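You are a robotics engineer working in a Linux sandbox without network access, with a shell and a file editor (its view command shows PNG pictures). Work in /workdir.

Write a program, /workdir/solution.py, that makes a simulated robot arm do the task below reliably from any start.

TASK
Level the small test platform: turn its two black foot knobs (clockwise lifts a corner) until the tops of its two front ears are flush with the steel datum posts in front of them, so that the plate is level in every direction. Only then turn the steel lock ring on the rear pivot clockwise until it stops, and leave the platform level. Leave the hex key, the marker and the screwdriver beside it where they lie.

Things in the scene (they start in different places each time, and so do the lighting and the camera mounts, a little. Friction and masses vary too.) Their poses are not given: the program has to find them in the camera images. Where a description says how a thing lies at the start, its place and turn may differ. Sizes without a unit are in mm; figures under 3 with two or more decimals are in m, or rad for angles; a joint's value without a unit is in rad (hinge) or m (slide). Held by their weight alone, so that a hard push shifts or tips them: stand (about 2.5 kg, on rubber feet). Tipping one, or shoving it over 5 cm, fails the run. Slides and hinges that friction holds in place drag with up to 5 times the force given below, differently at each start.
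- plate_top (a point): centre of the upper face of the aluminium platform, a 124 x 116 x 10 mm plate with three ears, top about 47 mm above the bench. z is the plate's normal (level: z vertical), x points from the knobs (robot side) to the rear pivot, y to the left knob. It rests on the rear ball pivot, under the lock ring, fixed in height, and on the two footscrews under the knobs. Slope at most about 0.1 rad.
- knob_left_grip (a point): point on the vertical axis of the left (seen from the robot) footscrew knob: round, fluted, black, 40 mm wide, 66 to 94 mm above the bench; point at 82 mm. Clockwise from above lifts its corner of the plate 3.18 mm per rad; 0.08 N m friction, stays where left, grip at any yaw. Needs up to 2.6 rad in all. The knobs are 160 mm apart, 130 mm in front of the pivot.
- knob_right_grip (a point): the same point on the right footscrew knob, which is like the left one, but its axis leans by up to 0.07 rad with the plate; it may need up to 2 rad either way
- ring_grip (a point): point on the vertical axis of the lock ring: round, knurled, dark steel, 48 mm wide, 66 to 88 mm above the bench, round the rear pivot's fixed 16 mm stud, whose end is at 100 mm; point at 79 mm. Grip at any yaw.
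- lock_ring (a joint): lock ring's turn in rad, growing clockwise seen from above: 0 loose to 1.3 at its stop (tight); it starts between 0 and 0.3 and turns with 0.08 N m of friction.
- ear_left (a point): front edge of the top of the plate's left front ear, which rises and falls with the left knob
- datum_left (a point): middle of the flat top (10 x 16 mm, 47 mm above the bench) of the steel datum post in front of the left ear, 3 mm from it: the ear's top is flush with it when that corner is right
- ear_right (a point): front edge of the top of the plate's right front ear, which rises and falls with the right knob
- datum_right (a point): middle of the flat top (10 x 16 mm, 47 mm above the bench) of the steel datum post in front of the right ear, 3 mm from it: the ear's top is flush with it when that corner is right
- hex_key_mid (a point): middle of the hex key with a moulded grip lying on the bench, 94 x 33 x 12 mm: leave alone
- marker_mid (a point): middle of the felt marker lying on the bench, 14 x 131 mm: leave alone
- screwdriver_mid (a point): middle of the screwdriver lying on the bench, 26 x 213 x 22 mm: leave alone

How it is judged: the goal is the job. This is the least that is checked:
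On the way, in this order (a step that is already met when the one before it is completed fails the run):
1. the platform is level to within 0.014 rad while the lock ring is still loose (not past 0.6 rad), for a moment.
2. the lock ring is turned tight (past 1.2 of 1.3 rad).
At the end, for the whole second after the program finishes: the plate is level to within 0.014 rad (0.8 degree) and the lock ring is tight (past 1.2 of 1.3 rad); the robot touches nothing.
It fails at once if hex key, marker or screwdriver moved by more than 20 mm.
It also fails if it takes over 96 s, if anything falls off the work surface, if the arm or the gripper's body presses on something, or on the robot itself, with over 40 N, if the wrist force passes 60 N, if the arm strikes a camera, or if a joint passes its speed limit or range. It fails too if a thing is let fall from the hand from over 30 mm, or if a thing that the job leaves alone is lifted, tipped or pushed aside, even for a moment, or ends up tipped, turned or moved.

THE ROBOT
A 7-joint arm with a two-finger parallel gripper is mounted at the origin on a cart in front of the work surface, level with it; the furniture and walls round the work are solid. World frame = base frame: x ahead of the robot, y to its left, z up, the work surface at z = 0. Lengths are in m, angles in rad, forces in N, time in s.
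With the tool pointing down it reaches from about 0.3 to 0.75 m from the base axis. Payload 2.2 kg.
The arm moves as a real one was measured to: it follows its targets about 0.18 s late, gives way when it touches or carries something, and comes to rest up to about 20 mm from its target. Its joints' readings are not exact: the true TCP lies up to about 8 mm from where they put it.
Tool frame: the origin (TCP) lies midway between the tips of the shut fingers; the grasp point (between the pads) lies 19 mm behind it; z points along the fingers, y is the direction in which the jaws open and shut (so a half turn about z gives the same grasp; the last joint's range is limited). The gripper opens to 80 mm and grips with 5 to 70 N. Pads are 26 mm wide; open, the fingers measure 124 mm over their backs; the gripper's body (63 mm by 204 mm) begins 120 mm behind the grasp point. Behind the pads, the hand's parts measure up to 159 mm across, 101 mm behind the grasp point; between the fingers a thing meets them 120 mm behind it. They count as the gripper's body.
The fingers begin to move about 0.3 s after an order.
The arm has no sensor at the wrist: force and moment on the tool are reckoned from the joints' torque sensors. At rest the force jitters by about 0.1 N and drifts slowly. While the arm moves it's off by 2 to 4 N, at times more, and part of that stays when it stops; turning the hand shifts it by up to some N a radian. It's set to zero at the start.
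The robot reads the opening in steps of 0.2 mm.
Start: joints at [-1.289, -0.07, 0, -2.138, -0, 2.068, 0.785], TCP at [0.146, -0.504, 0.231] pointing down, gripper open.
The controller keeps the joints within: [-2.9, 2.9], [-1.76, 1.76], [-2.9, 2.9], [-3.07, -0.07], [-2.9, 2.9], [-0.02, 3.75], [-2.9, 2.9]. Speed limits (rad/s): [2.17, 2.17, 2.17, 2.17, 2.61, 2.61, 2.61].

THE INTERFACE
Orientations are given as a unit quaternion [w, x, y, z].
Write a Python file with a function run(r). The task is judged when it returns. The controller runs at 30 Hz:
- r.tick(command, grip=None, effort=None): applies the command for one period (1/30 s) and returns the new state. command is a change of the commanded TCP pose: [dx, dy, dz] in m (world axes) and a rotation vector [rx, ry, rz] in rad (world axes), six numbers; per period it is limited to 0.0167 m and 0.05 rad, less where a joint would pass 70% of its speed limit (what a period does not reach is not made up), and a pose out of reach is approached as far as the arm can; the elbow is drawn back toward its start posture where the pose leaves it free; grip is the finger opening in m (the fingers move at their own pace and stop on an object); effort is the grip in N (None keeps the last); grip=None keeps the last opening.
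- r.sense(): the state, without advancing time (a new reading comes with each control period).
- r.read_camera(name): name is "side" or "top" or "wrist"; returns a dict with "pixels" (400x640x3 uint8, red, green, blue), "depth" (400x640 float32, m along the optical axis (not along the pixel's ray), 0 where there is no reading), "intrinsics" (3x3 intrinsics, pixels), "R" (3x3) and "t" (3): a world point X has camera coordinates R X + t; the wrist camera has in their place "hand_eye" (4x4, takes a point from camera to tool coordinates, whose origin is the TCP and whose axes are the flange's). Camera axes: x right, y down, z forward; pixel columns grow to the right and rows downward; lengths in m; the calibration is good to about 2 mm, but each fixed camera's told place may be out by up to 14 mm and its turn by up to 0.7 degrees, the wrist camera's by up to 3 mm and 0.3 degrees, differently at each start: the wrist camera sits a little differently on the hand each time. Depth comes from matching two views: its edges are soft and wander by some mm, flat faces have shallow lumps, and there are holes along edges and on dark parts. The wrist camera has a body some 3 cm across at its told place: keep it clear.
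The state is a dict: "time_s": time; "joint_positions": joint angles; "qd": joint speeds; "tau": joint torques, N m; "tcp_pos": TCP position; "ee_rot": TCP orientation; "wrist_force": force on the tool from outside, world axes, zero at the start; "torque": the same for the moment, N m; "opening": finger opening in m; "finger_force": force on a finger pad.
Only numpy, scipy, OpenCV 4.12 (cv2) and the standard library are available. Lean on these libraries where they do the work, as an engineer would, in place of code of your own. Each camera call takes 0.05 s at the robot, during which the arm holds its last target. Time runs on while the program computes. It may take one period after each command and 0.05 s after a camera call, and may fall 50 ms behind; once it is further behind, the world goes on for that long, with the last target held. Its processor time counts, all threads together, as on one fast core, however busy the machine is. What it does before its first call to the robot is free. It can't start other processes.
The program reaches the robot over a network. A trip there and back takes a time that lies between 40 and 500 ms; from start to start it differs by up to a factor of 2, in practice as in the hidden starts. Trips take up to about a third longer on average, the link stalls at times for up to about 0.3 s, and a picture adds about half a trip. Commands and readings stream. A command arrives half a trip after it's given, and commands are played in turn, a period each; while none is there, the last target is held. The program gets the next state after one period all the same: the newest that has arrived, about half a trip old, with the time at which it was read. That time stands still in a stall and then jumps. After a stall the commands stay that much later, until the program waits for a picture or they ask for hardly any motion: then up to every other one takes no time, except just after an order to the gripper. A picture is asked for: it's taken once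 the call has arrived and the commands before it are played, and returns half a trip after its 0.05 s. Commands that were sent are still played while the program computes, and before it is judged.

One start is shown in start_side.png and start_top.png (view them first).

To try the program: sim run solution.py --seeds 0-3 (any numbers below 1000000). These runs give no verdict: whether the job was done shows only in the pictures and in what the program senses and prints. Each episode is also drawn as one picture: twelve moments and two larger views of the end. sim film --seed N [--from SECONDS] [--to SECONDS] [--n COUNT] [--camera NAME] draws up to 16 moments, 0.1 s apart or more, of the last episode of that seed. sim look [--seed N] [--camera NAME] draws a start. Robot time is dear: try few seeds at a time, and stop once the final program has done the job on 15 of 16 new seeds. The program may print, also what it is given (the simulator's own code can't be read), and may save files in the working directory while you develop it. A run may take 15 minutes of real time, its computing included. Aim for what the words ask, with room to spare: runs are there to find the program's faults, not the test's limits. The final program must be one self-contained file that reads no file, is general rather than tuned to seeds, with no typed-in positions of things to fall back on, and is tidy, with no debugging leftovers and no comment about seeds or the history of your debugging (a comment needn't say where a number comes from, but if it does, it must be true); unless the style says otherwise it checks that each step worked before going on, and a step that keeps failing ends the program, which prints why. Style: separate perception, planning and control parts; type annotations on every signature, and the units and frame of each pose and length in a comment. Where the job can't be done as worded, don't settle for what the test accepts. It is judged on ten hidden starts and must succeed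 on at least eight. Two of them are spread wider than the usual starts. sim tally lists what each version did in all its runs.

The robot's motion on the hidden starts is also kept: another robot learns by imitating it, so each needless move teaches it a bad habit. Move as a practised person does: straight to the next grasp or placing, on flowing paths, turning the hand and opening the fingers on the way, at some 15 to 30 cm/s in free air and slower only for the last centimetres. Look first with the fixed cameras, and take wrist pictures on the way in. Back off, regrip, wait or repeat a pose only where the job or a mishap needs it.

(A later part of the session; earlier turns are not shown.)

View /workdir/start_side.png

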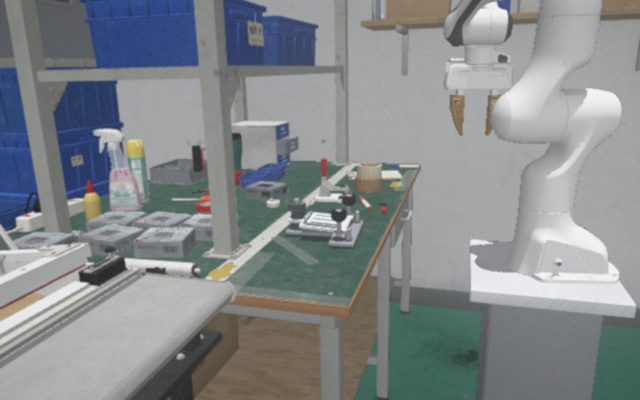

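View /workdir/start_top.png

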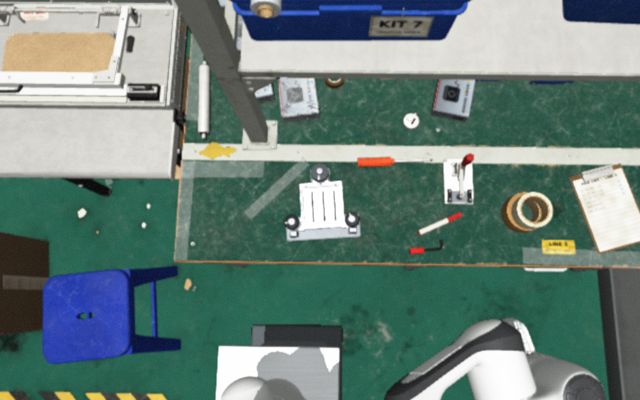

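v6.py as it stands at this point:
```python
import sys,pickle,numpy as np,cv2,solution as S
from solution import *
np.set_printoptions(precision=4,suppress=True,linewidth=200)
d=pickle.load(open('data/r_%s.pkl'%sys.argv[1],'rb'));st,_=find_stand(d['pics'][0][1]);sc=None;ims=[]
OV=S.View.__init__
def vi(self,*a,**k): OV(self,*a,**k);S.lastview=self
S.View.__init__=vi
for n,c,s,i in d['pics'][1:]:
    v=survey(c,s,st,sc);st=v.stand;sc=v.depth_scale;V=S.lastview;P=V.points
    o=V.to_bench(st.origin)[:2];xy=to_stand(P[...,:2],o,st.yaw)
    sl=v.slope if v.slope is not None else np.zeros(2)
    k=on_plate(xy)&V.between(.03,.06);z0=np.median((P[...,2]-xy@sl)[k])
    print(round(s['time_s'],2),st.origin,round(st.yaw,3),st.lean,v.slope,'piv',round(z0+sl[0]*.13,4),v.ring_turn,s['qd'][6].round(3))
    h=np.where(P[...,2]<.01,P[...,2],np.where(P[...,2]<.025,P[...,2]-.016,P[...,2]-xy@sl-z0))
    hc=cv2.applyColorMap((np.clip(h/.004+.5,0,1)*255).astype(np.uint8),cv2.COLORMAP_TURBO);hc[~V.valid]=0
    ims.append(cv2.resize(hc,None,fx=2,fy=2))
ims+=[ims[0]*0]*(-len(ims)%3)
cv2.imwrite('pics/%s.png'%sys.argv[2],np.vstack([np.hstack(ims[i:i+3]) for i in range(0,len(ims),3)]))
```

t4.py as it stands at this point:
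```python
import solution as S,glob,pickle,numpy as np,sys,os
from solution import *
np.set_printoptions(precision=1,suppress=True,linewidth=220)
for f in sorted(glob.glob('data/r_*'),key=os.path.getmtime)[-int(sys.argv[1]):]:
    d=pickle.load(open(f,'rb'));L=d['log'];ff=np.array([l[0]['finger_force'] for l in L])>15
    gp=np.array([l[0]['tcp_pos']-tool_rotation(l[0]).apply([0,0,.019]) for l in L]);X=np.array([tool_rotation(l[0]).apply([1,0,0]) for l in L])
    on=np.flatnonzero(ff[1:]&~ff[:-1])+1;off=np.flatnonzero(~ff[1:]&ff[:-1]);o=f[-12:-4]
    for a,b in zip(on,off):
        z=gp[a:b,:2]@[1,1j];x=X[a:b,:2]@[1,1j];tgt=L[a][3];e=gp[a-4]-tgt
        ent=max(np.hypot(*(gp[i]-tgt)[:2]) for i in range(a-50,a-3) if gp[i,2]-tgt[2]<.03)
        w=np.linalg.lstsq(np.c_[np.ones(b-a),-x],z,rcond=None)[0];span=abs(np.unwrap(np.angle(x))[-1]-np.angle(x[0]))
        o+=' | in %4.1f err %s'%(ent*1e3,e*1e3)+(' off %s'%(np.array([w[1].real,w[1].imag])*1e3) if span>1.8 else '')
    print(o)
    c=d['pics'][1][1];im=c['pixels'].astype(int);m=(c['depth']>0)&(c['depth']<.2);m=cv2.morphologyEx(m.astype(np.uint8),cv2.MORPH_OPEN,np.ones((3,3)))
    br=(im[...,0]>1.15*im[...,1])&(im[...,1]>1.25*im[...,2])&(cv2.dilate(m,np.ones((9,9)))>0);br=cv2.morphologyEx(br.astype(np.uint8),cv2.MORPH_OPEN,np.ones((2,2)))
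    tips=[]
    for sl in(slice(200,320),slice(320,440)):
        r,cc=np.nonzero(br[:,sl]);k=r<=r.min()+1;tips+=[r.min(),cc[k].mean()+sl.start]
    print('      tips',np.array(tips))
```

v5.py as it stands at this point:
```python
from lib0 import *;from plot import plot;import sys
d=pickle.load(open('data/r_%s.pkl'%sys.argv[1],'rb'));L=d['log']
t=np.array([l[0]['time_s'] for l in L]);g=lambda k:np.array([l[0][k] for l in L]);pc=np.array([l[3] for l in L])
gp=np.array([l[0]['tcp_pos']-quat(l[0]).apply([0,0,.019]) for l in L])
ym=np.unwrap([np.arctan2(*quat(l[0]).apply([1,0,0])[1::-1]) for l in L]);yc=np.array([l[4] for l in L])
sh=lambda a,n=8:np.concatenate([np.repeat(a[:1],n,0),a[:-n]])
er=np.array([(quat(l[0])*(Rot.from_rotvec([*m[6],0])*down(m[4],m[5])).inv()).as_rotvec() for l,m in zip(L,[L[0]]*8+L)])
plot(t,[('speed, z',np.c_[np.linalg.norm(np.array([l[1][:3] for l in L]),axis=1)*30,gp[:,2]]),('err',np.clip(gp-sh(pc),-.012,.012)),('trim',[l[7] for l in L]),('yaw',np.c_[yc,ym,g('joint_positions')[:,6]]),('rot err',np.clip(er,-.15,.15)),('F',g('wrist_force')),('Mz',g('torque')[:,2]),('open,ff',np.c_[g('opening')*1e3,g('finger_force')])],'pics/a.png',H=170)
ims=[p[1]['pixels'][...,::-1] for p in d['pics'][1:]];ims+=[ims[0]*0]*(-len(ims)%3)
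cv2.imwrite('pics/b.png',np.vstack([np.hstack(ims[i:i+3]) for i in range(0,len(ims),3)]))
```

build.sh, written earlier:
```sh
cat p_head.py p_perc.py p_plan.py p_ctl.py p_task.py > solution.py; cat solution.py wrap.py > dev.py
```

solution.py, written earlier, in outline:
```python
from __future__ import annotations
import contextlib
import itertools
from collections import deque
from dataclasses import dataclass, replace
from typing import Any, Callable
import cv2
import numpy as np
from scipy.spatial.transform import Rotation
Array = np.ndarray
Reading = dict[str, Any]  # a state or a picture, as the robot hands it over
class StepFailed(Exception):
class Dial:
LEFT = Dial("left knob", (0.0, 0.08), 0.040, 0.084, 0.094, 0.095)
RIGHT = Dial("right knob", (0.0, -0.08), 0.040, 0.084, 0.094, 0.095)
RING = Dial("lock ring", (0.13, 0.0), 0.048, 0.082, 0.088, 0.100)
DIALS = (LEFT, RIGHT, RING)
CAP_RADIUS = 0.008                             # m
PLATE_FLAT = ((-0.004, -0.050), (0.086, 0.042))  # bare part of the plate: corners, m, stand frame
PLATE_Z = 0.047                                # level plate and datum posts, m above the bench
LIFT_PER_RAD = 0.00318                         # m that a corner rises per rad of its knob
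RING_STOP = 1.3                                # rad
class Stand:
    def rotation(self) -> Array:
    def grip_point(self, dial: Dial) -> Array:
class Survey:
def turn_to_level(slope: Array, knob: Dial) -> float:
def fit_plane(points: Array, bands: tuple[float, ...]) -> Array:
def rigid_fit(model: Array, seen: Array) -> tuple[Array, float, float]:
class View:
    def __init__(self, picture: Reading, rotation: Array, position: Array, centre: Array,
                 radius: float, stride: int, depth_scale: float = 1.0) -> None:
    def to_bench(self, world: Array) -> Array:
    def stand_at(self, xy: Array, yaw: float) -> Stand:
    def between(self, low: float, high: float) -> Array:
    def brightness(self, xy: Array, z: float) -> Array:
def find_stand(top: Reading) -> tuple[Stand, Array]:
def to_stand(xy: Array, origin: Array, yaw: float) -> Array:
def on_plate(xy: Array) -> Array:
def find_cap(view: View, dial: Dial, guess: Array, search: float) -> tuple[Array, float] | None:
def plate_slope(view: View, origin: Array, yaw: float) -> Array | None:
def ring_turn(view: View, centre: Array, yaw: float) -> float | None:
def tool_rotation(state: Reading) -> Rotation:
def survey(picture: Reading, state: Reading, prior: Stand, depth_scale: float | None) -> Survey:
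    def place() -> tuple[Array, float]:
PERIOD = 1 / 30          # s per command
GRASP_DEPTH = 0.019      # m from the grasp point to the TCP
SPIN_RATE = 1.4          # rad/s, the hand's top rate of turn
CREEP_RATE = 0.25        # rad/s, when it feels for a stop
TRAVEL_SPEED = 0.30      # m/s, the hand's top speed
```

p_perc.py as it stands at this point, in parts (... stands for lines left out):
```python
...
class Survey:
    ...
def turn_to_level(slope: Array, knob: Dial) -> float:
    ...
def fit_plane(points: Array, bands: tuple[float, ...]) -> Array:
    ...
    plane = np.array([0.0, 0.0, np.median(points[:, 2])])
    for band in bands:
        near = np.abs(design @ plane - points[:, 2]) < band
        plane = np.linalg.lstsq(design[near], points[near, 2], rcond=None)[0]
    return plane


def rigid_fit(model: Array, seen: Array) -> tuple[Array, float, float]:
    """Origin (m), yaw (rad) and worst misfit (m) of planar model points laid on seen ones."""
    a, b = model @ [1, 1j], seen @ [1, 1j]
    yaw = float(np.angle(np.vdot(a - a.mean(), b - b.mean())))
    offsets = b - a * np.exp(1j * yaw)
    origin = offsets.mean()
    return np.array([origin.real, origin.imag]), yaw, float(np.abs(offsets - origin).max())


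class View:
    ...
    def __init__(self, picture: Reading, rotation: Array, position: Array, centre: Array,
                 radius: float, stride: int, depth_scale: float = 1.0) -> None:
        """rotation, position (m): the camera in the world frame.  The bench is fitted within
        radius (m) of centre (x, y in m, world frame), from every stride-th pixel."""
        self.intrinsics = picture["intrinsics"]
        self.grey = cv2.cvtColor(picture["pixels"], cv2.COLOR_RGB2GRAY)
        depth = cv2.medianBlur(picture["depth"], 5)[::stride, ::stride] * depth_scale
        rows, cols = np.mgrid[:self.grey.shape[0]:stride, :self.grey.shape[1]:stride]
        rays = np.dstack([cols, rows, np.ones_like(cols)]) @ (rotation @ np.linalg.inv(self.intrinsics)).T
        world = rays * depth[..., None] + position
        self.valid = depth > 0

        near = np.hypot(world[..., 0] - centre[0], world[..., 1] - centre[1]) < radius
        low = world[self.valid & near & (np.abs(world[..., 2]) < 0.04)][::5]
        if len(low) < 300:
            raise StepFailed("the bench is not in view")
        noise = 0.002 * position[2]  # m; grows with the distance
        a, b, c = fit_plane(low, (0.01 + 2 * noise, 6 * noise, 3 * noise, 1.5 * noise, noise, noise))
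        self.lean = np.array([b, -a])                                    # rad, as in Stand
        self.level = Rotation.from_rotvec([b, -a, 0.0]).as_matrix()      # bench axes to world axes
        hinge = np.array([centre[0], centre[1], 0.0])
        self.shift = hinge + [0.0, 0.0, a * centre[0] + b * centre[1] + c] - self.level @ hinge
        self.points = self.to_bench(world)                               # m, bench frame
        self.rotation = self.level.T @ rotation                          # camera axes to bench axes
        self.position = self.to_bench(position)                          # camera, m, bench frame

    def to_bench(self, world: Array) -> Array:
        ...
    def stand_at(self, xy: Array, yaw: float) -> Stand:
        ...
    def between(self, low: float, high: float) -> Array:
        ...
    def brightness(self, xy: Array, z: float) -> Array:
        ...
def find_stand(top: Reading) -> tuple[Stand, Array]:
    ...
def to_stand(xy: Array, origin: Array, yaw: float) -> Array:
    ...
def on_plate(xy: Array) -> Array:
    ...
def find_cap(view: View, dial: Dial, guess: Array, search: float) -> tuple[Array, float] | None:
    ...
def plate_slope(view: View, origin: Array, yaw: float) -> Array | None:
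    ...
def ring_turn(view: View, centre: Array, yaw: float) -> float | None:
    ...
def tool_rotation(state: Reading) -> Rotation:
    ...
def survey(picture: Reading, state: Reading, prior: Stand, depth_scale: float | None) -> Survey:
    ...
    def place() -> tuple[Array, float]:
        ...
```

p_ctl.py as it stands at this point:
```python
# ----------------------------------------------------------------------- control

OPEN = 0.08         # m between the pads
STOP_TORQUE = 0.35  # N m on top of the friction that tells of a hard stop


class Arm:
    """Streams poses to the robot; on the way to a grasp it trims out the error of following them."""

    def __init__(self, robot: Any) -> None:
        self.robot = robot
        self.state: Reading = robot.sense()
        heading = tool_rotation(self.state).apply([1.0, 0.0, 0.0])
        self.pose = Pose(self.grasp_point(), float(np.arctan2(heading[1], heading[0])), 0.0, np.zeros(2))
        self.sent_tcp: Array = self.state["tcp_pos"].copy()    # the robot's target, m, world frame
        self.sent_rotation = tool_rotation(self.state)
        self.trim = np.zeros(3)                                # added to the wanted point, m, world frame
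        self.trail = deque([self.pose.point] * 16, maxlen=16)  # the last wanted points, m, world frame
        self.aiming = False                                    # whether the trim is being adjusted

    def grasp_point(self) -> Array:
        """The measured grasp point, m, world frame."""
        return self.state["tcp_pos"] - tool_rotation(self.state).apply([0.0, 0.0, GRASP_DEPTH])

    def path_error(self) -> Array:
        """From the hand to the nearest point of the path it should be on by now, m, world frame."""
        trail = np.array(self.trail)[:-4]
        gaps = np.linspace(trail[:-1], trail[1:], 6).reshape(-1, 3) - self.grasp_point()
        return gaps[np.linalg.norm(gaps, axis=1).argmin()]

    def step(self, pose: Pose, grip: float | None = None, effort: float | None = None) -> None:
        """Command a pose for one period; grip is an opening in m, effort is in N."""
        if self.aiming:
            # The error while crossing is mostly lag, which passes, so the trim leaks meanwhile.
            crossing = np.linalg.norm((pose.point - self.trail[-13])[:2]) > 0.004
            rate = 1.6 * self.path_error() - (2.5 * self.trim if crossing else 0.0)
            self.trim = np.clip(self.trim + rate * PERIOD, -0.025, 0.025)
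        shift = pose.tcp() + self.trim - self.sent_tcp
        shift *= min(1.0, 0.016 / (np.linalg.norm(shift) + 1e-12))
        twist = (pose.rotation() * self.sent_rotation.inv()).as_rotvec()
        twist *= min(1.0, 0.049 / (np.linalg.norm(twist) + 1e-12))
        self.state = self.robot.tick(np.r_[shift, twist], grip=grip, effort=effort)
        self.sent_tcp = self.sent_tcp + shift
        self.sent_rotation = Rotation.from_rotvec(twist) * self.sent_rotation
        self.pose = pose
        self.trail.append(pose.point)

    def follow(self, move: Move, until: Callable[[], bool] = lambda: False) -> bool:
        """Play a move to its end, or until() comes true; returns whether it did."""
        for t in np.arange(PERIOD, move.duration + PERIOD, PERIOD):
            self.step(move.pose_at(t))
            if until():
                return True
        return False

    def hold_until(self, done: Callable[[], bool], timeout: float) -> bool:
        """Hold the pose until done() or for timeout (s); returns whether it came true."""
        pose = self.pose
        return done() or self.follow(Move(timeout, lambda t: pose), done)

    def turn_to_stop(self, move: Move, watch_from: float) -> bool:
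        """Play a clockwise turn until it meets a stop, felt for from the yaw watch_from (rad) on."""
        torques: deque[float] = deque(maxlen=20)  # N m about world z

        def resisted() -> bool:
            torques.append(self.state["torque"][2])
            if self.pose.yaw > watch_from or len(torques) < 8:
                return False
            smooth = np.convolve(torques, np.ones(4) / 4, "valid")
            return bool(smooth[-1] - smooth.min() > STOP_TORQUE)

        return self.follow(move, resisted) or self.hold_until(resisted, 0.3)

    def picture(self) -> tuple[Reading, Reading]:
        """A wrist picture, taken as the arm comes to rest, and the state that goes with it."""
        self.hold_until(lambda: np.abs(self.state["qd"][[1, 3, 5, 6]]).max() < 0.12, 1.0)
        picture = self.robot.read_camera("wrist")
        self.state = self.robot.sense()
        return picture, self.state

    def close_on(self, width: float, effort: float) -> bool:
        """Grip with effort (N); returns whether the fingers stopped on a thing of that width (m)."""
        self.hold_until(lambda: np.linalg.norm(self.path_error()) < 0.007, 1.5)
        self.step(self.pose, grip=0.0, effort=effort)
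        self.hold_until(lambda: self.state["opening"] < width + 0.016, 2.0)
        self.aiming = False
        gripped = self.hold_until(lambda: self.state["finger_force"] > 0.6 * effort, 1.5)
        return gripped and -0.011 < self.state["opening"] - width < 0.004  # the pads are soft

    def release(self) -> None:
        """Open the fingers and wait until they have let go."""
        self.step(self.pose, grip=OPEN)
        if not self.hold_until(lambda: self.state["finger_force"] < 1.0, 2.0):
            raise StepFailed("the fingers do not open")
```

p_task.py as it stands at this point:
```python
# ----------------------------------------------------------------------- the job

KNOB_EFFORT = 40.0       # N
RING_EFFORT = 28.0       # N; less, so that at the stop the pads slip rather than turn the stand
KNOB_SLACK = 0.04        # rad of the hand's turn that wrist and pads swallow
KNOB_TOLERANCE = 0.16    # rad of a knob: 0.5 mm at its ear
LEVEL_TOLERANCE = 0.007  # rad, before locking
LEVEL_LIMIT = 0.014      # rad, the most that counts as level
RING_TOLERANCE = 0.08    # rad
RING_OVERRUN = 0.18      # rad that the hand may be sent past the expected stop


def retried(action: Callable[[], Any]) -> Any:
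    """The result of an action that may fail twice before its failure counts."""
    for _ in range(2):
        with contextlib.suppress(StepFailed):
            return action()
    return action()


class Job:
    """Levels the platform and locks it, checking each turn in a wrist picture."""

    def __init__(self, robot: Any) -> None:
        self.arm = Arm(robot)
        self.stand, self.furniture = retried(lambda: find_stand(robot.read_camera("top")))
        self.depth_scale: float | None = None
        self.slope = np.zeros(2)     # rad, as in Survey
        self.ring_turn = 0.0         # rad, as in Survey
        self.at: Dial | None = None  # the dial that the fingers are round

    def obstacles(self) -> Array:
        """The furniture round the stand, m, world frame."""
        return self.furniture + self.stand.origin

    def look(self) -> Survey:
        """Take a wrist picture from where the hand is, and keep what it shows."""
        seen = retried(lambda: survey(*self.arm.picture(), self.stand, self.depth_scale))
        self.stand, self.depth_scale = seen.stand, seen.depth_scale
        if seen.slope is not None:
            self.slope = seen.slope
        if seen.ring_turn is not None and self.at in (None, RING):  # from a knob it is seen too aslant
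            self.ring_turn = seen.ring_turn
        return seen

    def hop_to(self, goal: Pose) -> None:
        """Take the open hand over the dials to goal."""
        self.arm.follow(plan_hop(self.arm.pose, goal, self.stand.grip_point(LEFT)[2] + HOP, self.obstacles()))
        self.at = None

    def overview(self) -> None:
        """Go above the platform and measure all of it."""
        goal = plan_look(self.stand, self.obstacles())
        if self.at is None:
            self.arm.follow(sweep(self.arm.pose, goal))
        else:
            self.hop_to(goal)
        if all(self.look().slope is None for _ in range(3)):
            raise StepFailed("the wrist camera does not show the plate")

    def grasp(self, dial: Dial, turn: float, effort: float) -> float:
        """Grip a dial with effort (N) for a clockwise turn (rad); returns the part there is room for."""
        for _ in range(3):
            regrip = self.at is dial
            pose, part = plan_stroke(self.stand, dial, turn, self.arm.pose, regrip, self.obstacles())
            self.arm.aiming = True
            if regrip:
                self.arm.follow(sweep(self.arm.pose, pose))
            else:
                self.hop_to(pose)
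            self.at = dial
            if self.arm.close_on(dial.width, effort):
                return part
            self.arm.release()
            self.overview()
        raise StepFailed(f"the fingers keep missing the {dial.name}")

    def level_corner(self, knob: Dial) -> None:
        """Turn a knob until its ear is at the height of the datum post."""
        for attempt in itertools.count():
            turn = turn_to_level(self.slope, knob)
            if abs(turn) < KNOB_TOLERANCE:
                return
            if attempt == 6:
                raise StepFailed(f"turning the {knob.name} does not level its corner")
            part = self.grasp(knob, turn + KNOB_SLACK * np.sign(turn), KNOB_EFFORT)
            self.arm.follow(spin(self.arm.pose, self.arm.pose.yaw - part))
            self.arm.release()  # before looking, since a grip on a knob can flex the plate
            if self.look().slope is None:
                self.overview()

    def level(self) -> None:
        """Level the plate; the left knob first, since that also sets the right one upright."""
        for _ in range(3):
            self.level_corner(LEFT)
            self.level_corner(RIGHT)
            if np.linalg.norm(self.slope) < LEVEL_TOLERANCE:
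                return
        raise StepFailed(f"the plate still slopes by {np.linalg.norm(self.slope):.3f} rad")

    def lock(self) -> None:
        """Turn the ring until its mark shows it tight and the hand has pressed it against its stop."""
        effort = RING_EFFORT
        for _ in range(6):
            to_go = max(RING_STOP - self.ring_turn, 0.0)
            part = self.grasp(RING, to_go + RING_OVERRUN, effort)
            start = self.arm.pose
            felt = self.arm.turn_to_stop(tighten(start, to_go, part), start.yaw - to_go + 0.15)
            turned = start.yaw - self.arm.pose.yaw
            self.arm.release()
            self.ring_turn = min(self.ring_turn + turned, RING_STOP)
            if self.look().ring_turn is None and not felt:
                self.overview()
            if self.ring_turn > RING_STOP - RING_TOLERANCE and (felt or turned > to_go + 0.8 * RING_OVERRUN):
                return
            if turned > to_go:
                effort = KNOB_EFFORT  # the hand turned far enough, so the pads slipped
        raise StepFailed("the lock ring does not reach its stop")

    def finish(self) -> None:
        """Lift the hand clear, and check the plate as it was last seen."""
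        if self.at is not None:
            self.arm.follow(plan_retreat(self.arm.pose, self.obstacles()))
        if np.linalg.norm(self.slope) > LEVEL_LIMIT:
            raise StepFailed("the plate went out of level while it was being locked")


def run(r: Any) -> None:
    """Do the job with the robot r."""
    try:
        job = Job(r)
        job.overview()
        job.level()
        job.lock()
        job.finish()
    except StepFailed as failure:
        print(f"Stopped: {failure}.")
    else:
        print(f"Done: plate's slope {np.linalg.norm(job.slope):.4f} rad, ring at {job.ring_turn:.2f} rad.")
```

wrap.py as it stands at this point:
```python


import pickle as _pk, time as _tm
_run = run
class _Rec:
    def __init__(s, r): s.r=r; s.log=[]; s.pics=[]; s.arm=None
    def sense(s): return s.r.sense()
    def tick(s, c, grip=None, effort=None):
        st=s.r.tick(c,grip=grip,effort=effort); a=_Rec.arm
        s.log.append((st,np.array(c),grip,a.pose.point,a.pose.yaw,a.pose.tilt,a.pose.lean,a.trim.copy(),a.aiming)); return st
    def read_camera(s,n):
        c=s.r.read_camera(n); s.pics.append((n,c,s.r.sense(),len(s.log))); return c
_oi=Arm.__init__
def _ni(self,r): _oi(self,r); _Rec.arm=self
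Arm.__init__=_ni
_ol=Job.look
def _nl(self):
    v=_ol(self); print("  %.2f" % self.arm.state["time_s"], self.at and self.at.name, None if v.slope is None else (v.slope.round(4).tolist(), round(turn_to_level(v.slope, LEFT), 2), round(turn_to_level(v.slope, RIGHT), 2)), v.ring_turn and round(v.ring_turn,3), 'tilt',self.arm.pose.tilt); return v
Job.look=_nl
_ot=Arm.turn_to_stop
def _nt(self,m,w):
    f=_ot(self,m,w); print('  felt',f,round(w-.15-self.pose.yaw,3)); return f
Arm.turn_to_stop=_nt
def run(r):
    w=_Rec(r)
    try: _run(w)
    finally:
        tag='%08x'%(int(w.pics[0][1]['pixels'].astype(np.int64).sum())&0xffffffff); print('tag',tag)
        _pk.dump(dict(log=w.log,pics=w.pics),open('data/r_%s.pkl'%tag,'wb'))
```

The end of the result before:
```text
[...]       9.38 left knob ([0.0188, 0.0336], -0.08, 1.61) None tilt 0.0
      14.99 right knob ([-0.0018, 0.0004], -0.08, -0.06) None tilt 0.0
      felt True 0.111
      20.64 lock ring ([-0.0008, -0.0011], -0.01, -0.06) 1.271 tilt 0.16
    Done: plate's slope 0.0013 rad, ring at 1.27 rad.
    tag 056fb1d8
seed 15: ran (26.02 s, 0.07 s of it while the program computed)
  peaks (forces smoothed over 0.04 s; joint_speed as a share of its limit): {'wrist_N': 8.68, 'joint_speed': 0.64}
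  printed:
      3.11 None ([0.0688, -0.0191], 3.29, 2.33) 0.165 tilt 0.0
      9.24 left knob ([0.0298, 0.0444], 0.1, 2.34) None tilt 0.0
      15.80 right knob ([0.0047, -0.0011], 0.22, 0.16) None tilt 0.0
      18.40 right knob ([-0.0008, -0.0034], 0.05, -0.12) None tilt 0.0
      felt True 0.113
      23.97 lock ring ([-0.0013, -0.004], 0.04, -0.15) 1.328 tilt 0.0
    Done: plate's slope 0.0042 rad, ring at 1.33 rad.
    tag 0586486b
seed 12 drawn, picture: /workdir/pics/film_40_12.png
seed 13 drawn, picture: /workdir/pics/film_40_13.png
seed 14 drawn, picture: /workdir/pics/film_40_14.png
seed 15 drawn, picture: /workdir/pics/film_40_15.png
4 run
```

```bash
cd /workdir; python3 v6.py 0586486b a; python3 v6.py 059ac6b6 b; python3 t4.py 4 | grep -v tips
```

View /workdir/pics/a.png

View /workdir/pics/b.png

View /workdir/pics/film_40_12.png

```text
3.11 [ 0.4832 -0.1846  0.0029] 0.066 [-0.0224  0.0021] [ 0.0688 -0.0191] piv 0.0471 0.16507576483502848 -0.04
9.24 [ 0.4867 -0.1779  0.0035] 0.066 [-0.0092 -0.0041] [0.0298 0.0444] piv 0.0471 None 0.0
15.8 [ 0.4864 -0.1772  0.002 ] 0.066 [-0.0144  0.0059] [ 0.0047 -0.0011] piv 0.0473 None 0.01
18.4 [ 0.4858 -0.1779  0.0019] 0.066 [-0.0143  0.0056] [-0.0008 -0.0034] piv 0.0473 None 0.008
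23.97 [ 0.489  -0.1765  0.0028] 0.057 [-0.0139 -0.0071] [-0.0013 -0.004 ] piv 0.0471 1.3278938637085433 0.034
3.35 [0.5163 0.0711 0.0017] -0.117 [-0.0135 -0.0115] [ 0.0545 -0.0858] piv 0.0476 0.16947735034895467 -0.034
10.2 [0.5131 0.078  0.0029] -0.171 [-0.0138 -0.008 ] [ 0.0005 -0.0007] piv 0.0472 0.18507387915074364 0.001
18.18 [0.5183 0.0829 0.0018] -0.171 [-0.0063 -0.0077] [ 0.0022 -0.0035] piv 0.0471 0.8161816292636248 0.014
22.21 [0.5176 0.0834 0.0019] -0.171 [-0.0065 -0.007 ] [ 0.002  -0.0044] piv 0.047 1.3343308255648072 0.003
059ac6b6 | in  5.2 err [ 1.  -1.3 -1.1] off [ 5.3 -1.5] | in  7.0 err [ 1.2  0.2 -0.3] | in  3.8 err [-2.9 -0.6 -0.3]
056fb1d8 | in  3.4 err [-2.7 -0.1 -1.9] off [2.1 0.1] | in  5.5 err [0.5 1.  0. ] | in  8.3 err [ 1.4 -0.5  0.2]
05681356 | in  5.1 err [ 2.   1.  -2.5] off [ 2.5 -0.2] | in  9.7 err [-3.2  1.2  3.9] off [ 2.4 -0.8] | in  6.1 err [-4.   1.   0.8] off [-6.5 -0.4] | in 10.8 err [ 2.3 -0.3 -0.2]
0586486b | in  3.9 err [-2.1  0.6 -1.6] off [ 0.6 -0. ] | in  5.9 err [1.2 1.2 0.5] off [-0.6 -0.2] | in  3.9 err [ 1.2 -0.1  0.2] | in  7.6 err [ 0.7 -2.8 -0.2]
```

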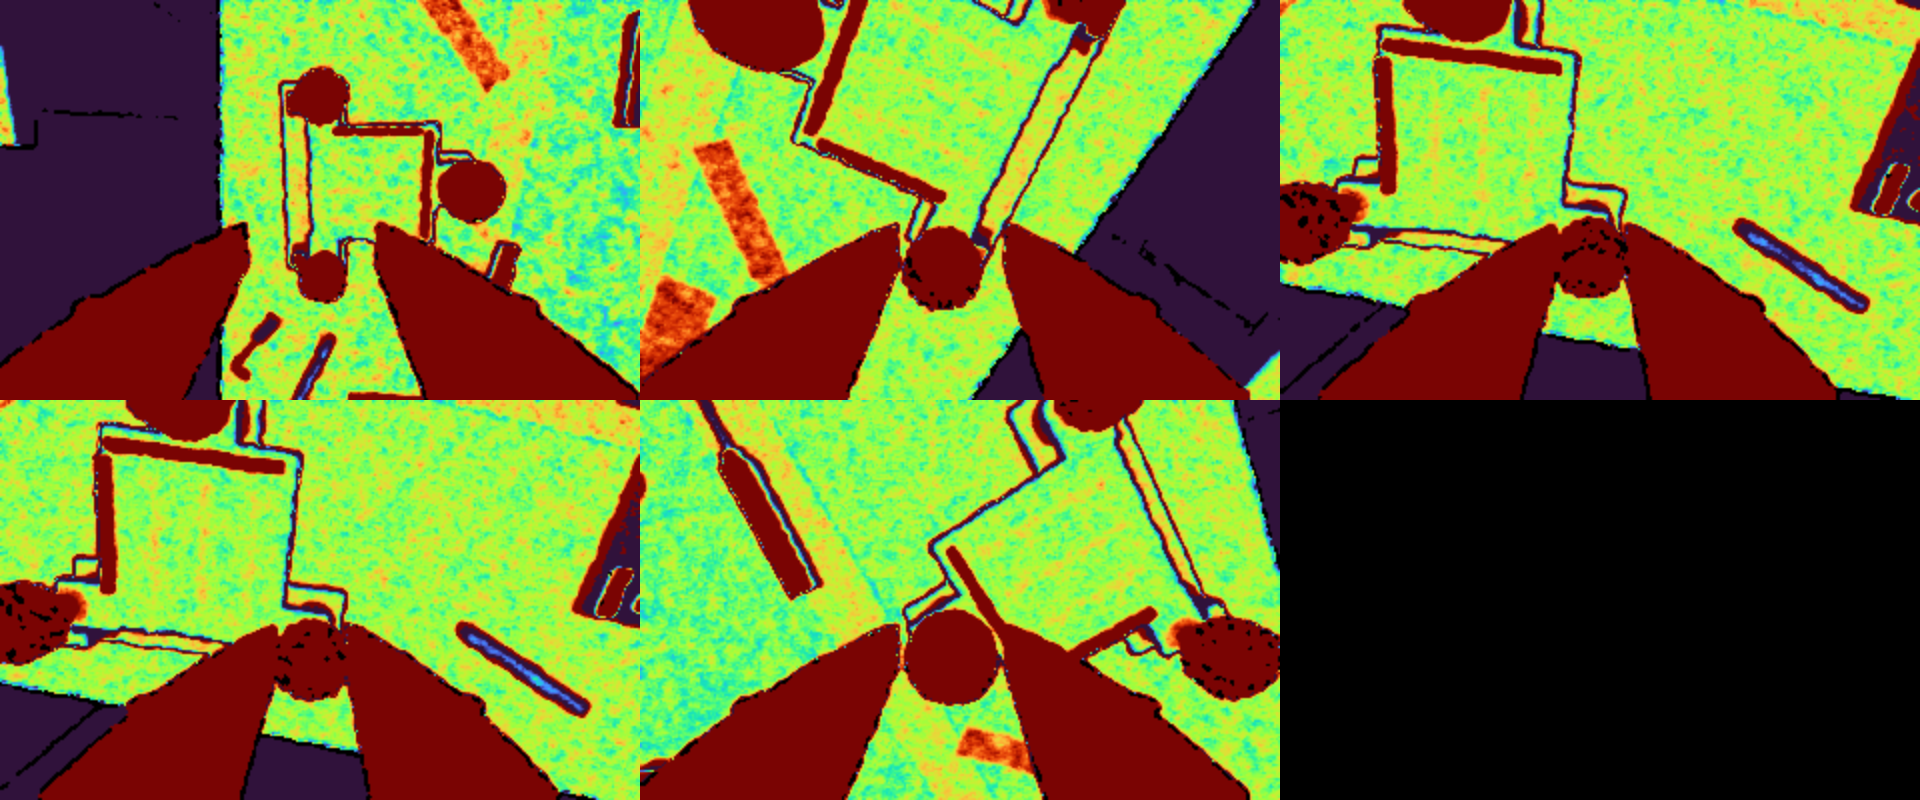

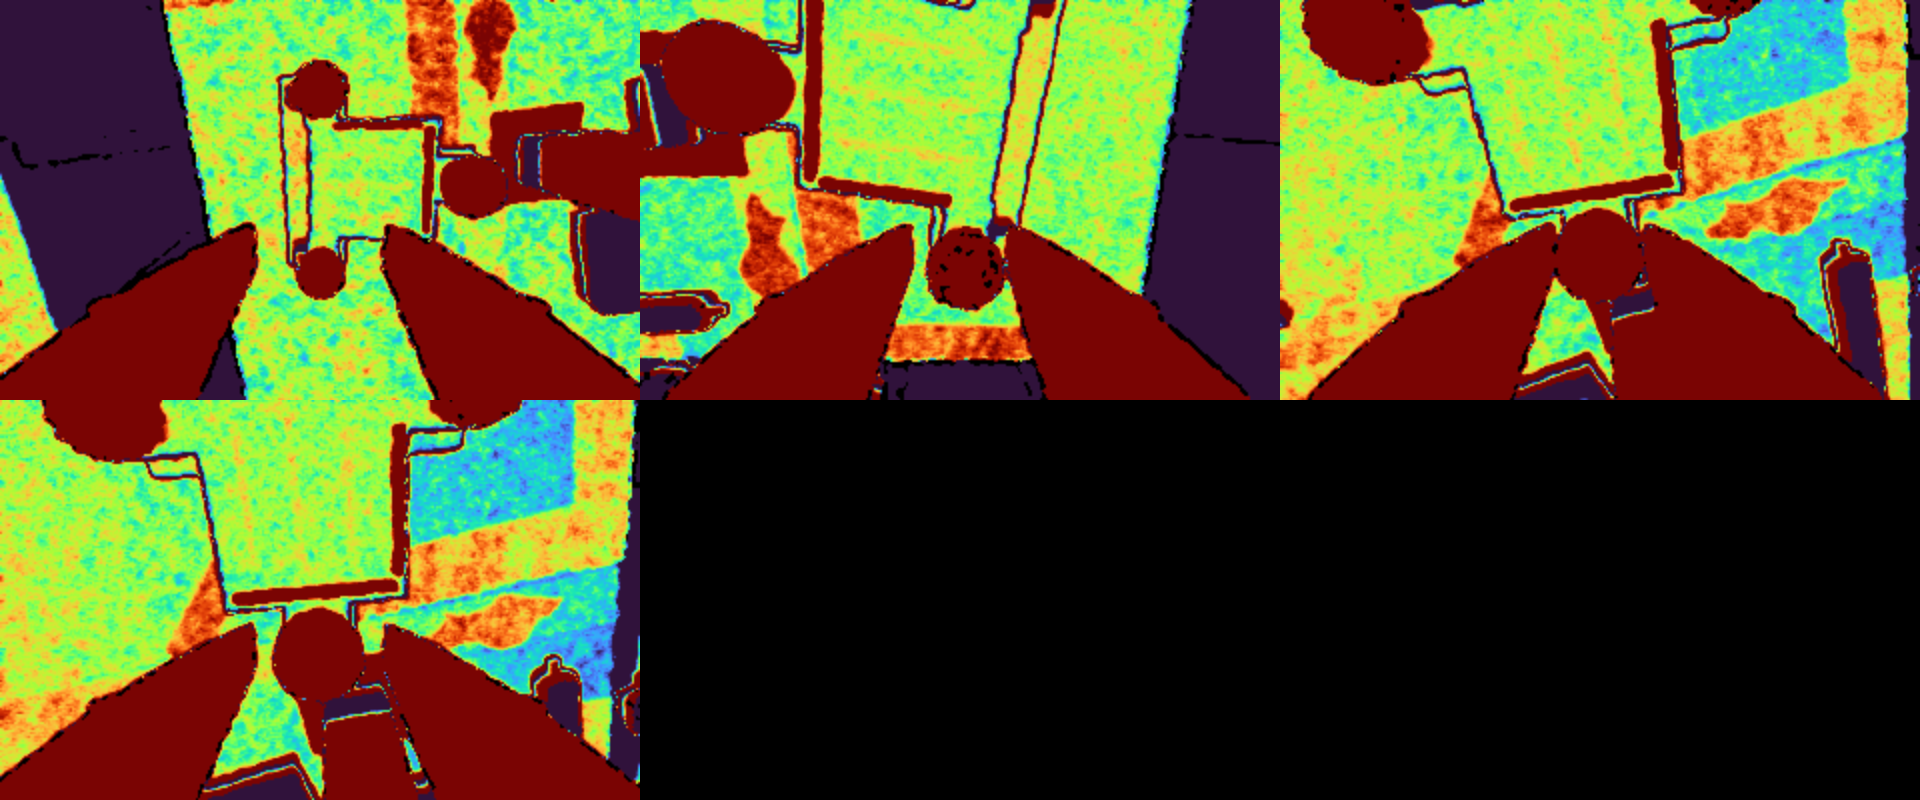

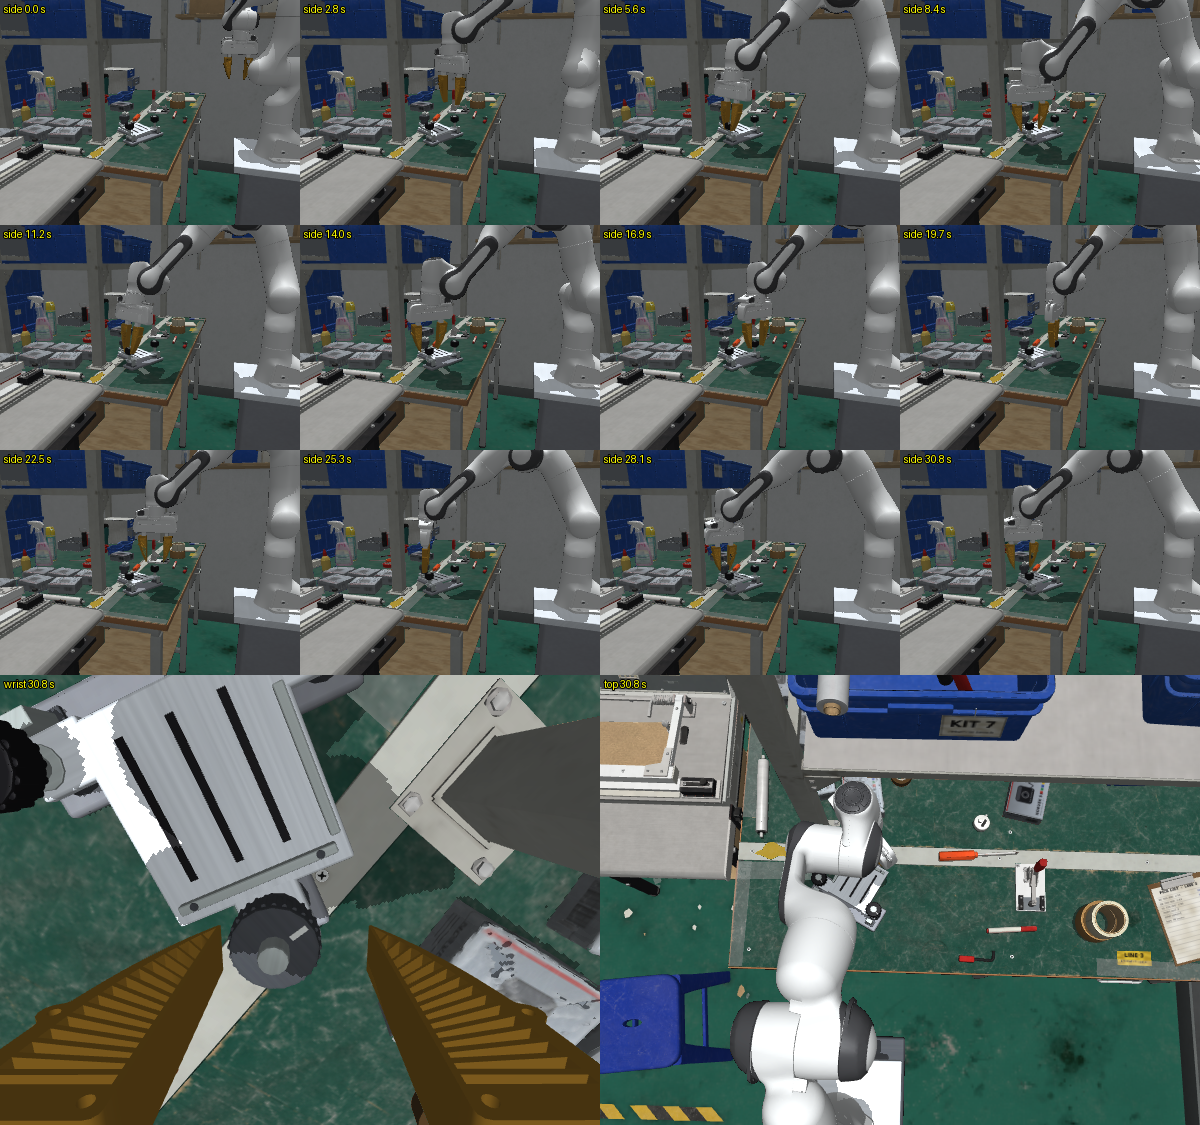

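```bash
cd /workdir; cat > v9.py <<'E'
import sys,pickle,numpy as np,cv2,solution as S,glob,os
from solution import *
np.set_printoptions(precision=1,suppress=True,linewidth=200)
OV=S.View.__init__
def vi(self,*a,**k): OV(self,*a,**k);S.lastview=self
S.View.__init__=vi
def moved(f):
    d=pickle.load(open(f,'rb'));st,_=find_stand(d['pics'][0][1]);sc=None;ref=None;o=f[-12:-4];sift=cv2.SIFT_create(contrastThreshold=.01)
    for n,c,s,i in d['pics'][1:]:
        v=survey(c,s,st,sc);st=v.stand;sc=v.depth_scale;V=S.lastview
        if ref is None: c0=V.to_bench(st.origin)[:2]+[.04,0];grid=c0+np.dstack(np.mgrid[-250:250,-250:250])*.0008
        cur=[]
        for z,lo,hi in((0,-.003,.003),(.047,.03,.06)):
            m=cv2.resize(cv2.erode(V.between(lo,hi).astype(np.uint8),np.ones((3,3))),(640,400),interpolation=0);g=V.grey
            im=V.brightness(grid,z);V.grey=m*200;mk=(np.nan_to_num(V.brightness(grid,z))>5).astype(np.uint8);V.grey=g
            im=np.clip((np.nan_to_num(im,nan=3)-3)*100,0,255).astype(np.uint8);cur.append((im,mk))
        if ref is None: ref=cur;caps0=st;continue
        k1,d1=sift.detectAndCompute(*ref[0]);k2,d2=sift.detectAndCompute(*cur[0])
        mm=[m for m in cv2.BFMatcher(crossCheck=True).match(d1,d2) if np.hypot(*np.subtract(k1[m.queryIdx].pt,k2[m.trainIdx].pt))<25]
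        if len(mm)<8: o+=' | ?';continue
        A,inl=cv2.estimateAffinePartial2D(np.array([k2[m.trainIdx].pt[::-1] for m in mm]),np.array([k1[m.queryIdx].pt[::-1] for m in mm]),ransacReprojThreshold=1.5)
        dial=min(DIALS,key=lambda D:np.linalg.norm(st.grip_point(D)[:2]-s['tcp_pos'][:2]))
        p=(V.to_bench(st.grip_point(dial))[:2]-c0)/.0008+250;p=(A@[*p,1]-250)*.0008+c0
        o+=' | %s %s n%d'%(dial.name[:2],(p-(caps0.origin+caps0.rotation()@[*dial.xy,0])[:2])*1e3,inl.sum())
    print(o)
for f in sorted(glob.glob('data/r_*'),key=os.path.getmtime)[-int(sys.argv[1]):]: moved(f)
E
python3 v9.py 10; python3 v5.py 059ac6b6
```

View /workdir/pics/a.png

```text
056ea34f | le [-0.1 -0.9] n107 | ri [0.7 1.1] n105 | le [ 0.1 -0.3] n105 | le [0.2 0. ] n109 | lo [ 0.4 -0.8] n73
059823c8 | ri [-0.1  0. ] n525 | le [-1.  -0.8] n181 | ri [ 0.9 -0.2] n138 | le [-0.6 -0.3] n190 | le [ 0.  -0.4] n113 | lo [ 0.6 -1.2] n182
055577a2 | le [-0.  -0.4] n52 | ri [1.  1.2] n82 | ri [0.2 0.3] n85 | lo [0.2 0. ] n115
057fb571 | le [-0.5 -1.3] n74 | ri [1.2 0.3] n73 | ri [ 0.7 -0.1] n70 | lo [-0.1 -0.4] n50
0557865f | le [ 0.1 -0.2] n116 | ri [0.4 0.4] n80 | ri [0.  0.3] n87 | lo [-0.1  0. ] n115
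053aaf89 | le [ 4.2 -2.4] n258 | ri [2.  0.7] n111 | ri [ 2.  -1.1] n128 | lo [ 0.  -4.9] n139
059ac6b6 | le [8.2 1.7] n43 | lo [ 2.8 -4.4] n78 | lo [ 3. -4.] n89
056fb1d8 | le [-0.6 -0.1] n76 | ri [ 0.4 -0.4] n40 | lo [ 0.3 -0.7] n74
05681356 | le [-0.4 -0.5] n128 | le [1.2 0.5] n155 | ri [1.5 1.5] n85 | lo [-0.3  1.3] n122
0586486b | le [-0.6 -1.3] n108 | ri [1.1 1. ] n80 | ri [0.4 0.1] n73 | lo [-0.2 -0.5] n41
```

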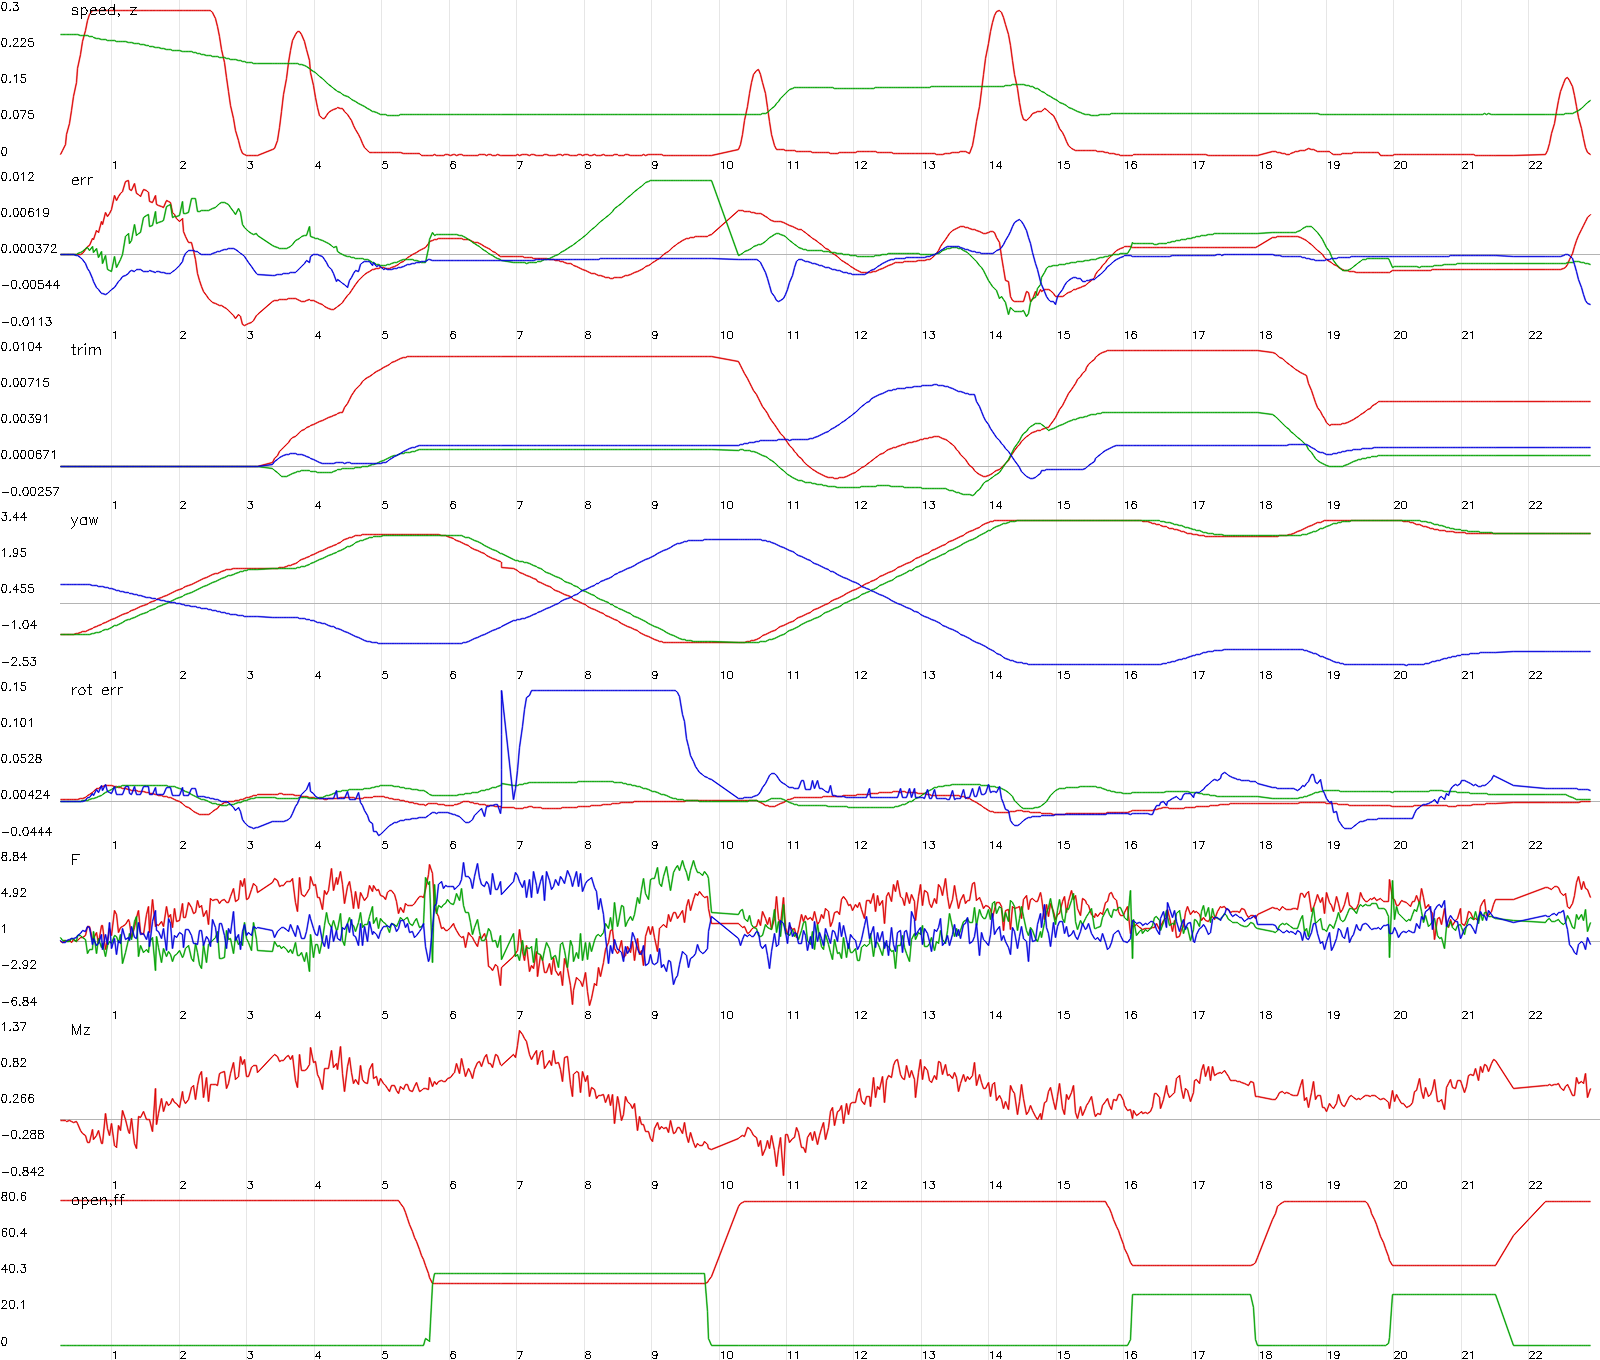

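```bash
cd /workdir; cat > t6.py <<'E'
import sys,pickle,numpy as np,glob,os
from solution import *
E=[]
for f in sorted(glob.glob('data/r_*'),key=os.path.getmtime)[-int(sys.argv[1]):]:
    d=pickle.load(open(f,'rb'));st,_=find_stand(d['pics'][0][1]);sc=None;o=f[-12:-4]
    for n,c,s,i in d['pics'][1:]:
        v=survey(c,s,st,sc);st=v.stand;sc=v.depth_scale
        o+=' | '+('None' if v.slope is None else '%5.2f %5.2f'%(turn_to_level(v.slope,LEFT),turn_to_level(v.slope,RIGHT)))
    print(o,v.ring_turn and round(v.ring_turn,3))
E
python3 t6.py 8; python3 - <<'E'
s=open('p_perc.py').read()
s=s.replace('''        low = world[self.valid & near & (np.abs(world[..., 2]) < 0.04)][::5]
        if len(low) < 300:
            raise StepFailed("the bench is not in view")
''','''        low = self.valid & near & (np.abs(world[..., 2]) < 0.04)
        if low.sum() < 1500:
            raise StepFailed("the bench is not in view")
        bare = world[low][::3][commonest_hue(picture["pixels"][::stride, ::stride][low][::3])]
''')
s=s.replace("fit_plane(low, (0.01 + 2 * noise, 6 * noise, 3 * noise, 1.5 * noise, noise, noise))","fit_plane(bare, (0.01 + 2 * noise, 6 * noise, 3 * noise, 2 * noise, 1.5 * noise))")
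s=s.replace('''def rigid_fit(''','''def commonest_hue(colours: Array) -> Array:
    """Mask of the half of the colours nearest the prevailing one: bare bench rather than tape or paint."""
    tints = colours / (colours.sum(axis=1, keepdims=True) + 1.0)
    counts, *edges = np.histogram2d(tints[:, 0], tints[:, 1], bins=20, range=((0, 1), (0, 1)))
    vividness = tints.std(axis=1)
    distance = np.linalg.norm(tints - np.median(tints[vividness >= np.median(vividness)], axis=0), axis=1)
    return distance <= np.median(distance)


def rigid_fit(''')
s=s.replace("    counts, *edges = np.histogram2d(tints[:, 0], tints[:, 1], bins=20, range=((0, 1), (0, 1)))\n","")
s=s.replace('''def commonest_hue(colours: Array) -> Array:
    """Mask of the half of the colours nearest the prevailing one: bare bench rather than tape or paint."""''','''def bare_bench(colours: Array) -> Array:
    """Mask of the half of the colours most like the bench's own, which leaves out pale tape and paint."""''').replace("commonest_hue(","bare_bench(")
open('p_perc.py','w').write(s)

s=open('p_ctl.py').read()
s=s.replace('''    """Streams poses to the robot; on the way to a grasp it trims out the error of following them."""
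''','''    """Streams poses to the robot, with a trim on their position.

    On the way to a grasp the trim takes out the error with which the arm follows.  In a grasp it
    moves the target to where the gripped part holds the hand, so that the stand is not shoved."""
''')
s=s.replace('''        self.aiming = False                                    # whether the trim is being adjusted
''','''        self.aiming = False                                    # on the way to a grasp
        self.gripping = False
''')
s=s.replace('''            self.trim = np.clip(self.trim + rate * PERIOD, -0.025, 0.025)
''','''        else:
            rate = -4.0 * (self.path_error() + self.trim) if self.gripping else 0.0
        self.trim = np.clip(self.trim + rate * PERIOD, -0.025, 0.025)
''')
s=s.replace('''        gripped = self.hold_until(lambda: self.state["finger_force"] > 0.6 * effort, 1.5)
        return gripped and -0.011 < self.state["opening"] - width < 0.004  # the pads are soft
''','''        closed = self.hold_until(lambda: self.state["finger_force"] > 0.6 * effort, 1.5)
        self.gripping = closed and -0.011 < self.state["opening"] - width < 0.004  # the pads are soft
        return self.gripping
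''')
i=s.index('    def release')
s=s[:i]+'''    def release(self, width: float) -> None:
        """Open the fingers and wait until they are off a thing of that width (m)."""
        self.step(self.pose, grip=OPEN)
        self.hold_until(lambda: self.state["finger_force"] < 5.0, 2.0)
        self.gripping = False
        if not self.hold_until(lambda: self.state["opening"] > width + 0.003, 2.0):
            raise StepFailed("the fingers do not open")


'''
s=s.replace("return self.follow(move, resisted) or self.hold_until(resisted, 0.3)","return self.follow(move, resisted)")
open('p_ctl.py','w').write(s)

s=open('p_task.py').read()
s=s.replace("            self.arm.release()\n            self.overview()","            self.arm.release(dial.width)\n            self.overview()")
s=s.replace("self.arm.release()  # before","self.arm.release(knob.width)  # before").replace("self.arm.release()\n","self.arm.release(RING.width)\n")
s=s.replace("RING_OVERRUN = 0.18      # rad that the hand may be sent past the expected stop","RING_OVERRUN = (0.11, 0.18)  # rad, least and most that the hand is sent past the expected stop")
i=s.index('    def lock');j=s.index('    def finish')
s=s[:i]+'''    def lock(self) -> None:
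        """Turn the ring until the hand has pressed it against its stop and its mark shows it tight."""
        effort = RING_EFFORT
        for _ in range(6):
            to_go = max(RING_STOP - self.ring_turn, 0.0)
            least, most = to_go + RING_OVERRUN[0], to_go + RING_OVERRUN[1]
            part = self.grasp(RING, most, effort)
            start = self.arm.pose
            felt = self.arm.turn_to_stop(tighten(start, to_go + 0.03, part), start.yaw - least)
            self.arm.release(RING.width)
            self.ring_turn = min(self.ring_turn + part, RING_STOP)  # stands if the mark is not seen
            if self.look().ring_turn is None and not felt:
                self.overview()
            if part > least:
                if self.ring_turn > RING_STOP - RING_TOLERANCE:
                    return
                effort = KNOB_EFFORT  # the hand turned far enough, so the pads slipped
        raise StepFailed("the lock ring does not reach its stop")

'''+s[j:]
open('p_task.py','w').write(s)
s=open('wrap.py').read().replace("w-.15-self.pose.yaw","w+.11-self.pose.yaw");open('wrap.py','w').write(s)
E
sh build.sh; echo; python3 t6.py 8
```

```text
055577a2 |  3.60  2.30 | -0.04  2.23 |  0.58  0.09 |  0.06 -0.00 |  0.04  0.03 1.312
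057fb571 |  3.65  1.96 | -0.05  1.90 |  0.47  0.03 | -0.05 -0.04 | -0.06 -0.04 1.341
0557865f |  3.83  3.00 |  0.03  2.92 |  0.09  0.06 |  0.13  0.09 |  0.09  0.14 1.279
053aaf89 |  3.82  1.04 | -0.09  0.97 |  1.04  0.03 | -0.11 -0.05 | -0.04  0.05 1.374
059ac6b6 |  4.39  0.07 |  0.04  0.00 |  0.18  0.00 |  0.19 -0.03 1.334
056fb1d8 |  3.64  1.72 | -0.08  1.61 | -0.08 -0.06 | -0.01 -0.06 1.271
05681356 |  4.11  3.02 |  2.06  3.01 |  0.03  2.99 |  0.09  0.10 |  0.05  0.01 1.348
0586486b |  3.29  2.33 |  0.10  2.34 |  0.22  0.16 |  0.05 -0.12 |  0.04 -0.15 1.328

055577a2 |  3.63  2.35 |  0.01  2.27 |  0.58  0.09 |  0.06  0.00 |  0.04  0.06 1.311
057fb571 |  3.67  1.98 | -0.01  1.92 |  0.50  0.04 | -0.04 -0.02 | -0.03 -0.01 1.341
0557865f |  3.84  3.03 |  0.05  2.95 |  0.12  0.09 |  0.16  0.12 |  0.08  0.15 1.278
053aaf89 |  3.83  1.05 | -0.09  0.99 |  1.05  0.07 | -0.09 -0.01 | -0.04  0.06 1.369
059ac6b6 |  4.41  0.10 |  0.06  0.07 |  0.10  0.06 |  0.11  0.03 1.328
056fb1d8 |  3.66  1.74 | -0.03  1.64 | -0.06 -0.05 | -0.02 -0.02 1.263
05681356 |  4.11  3.04 |  2.06  3.04 |  0.04  3.01 |  0.10  0.13 |  0.02  0.02 1.351
0586486b |  3.31  2.36 |  0.13  2.36 |  0.22  0.17 |  0.05 -0.11 |  0.07 -0.12 1.332
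```

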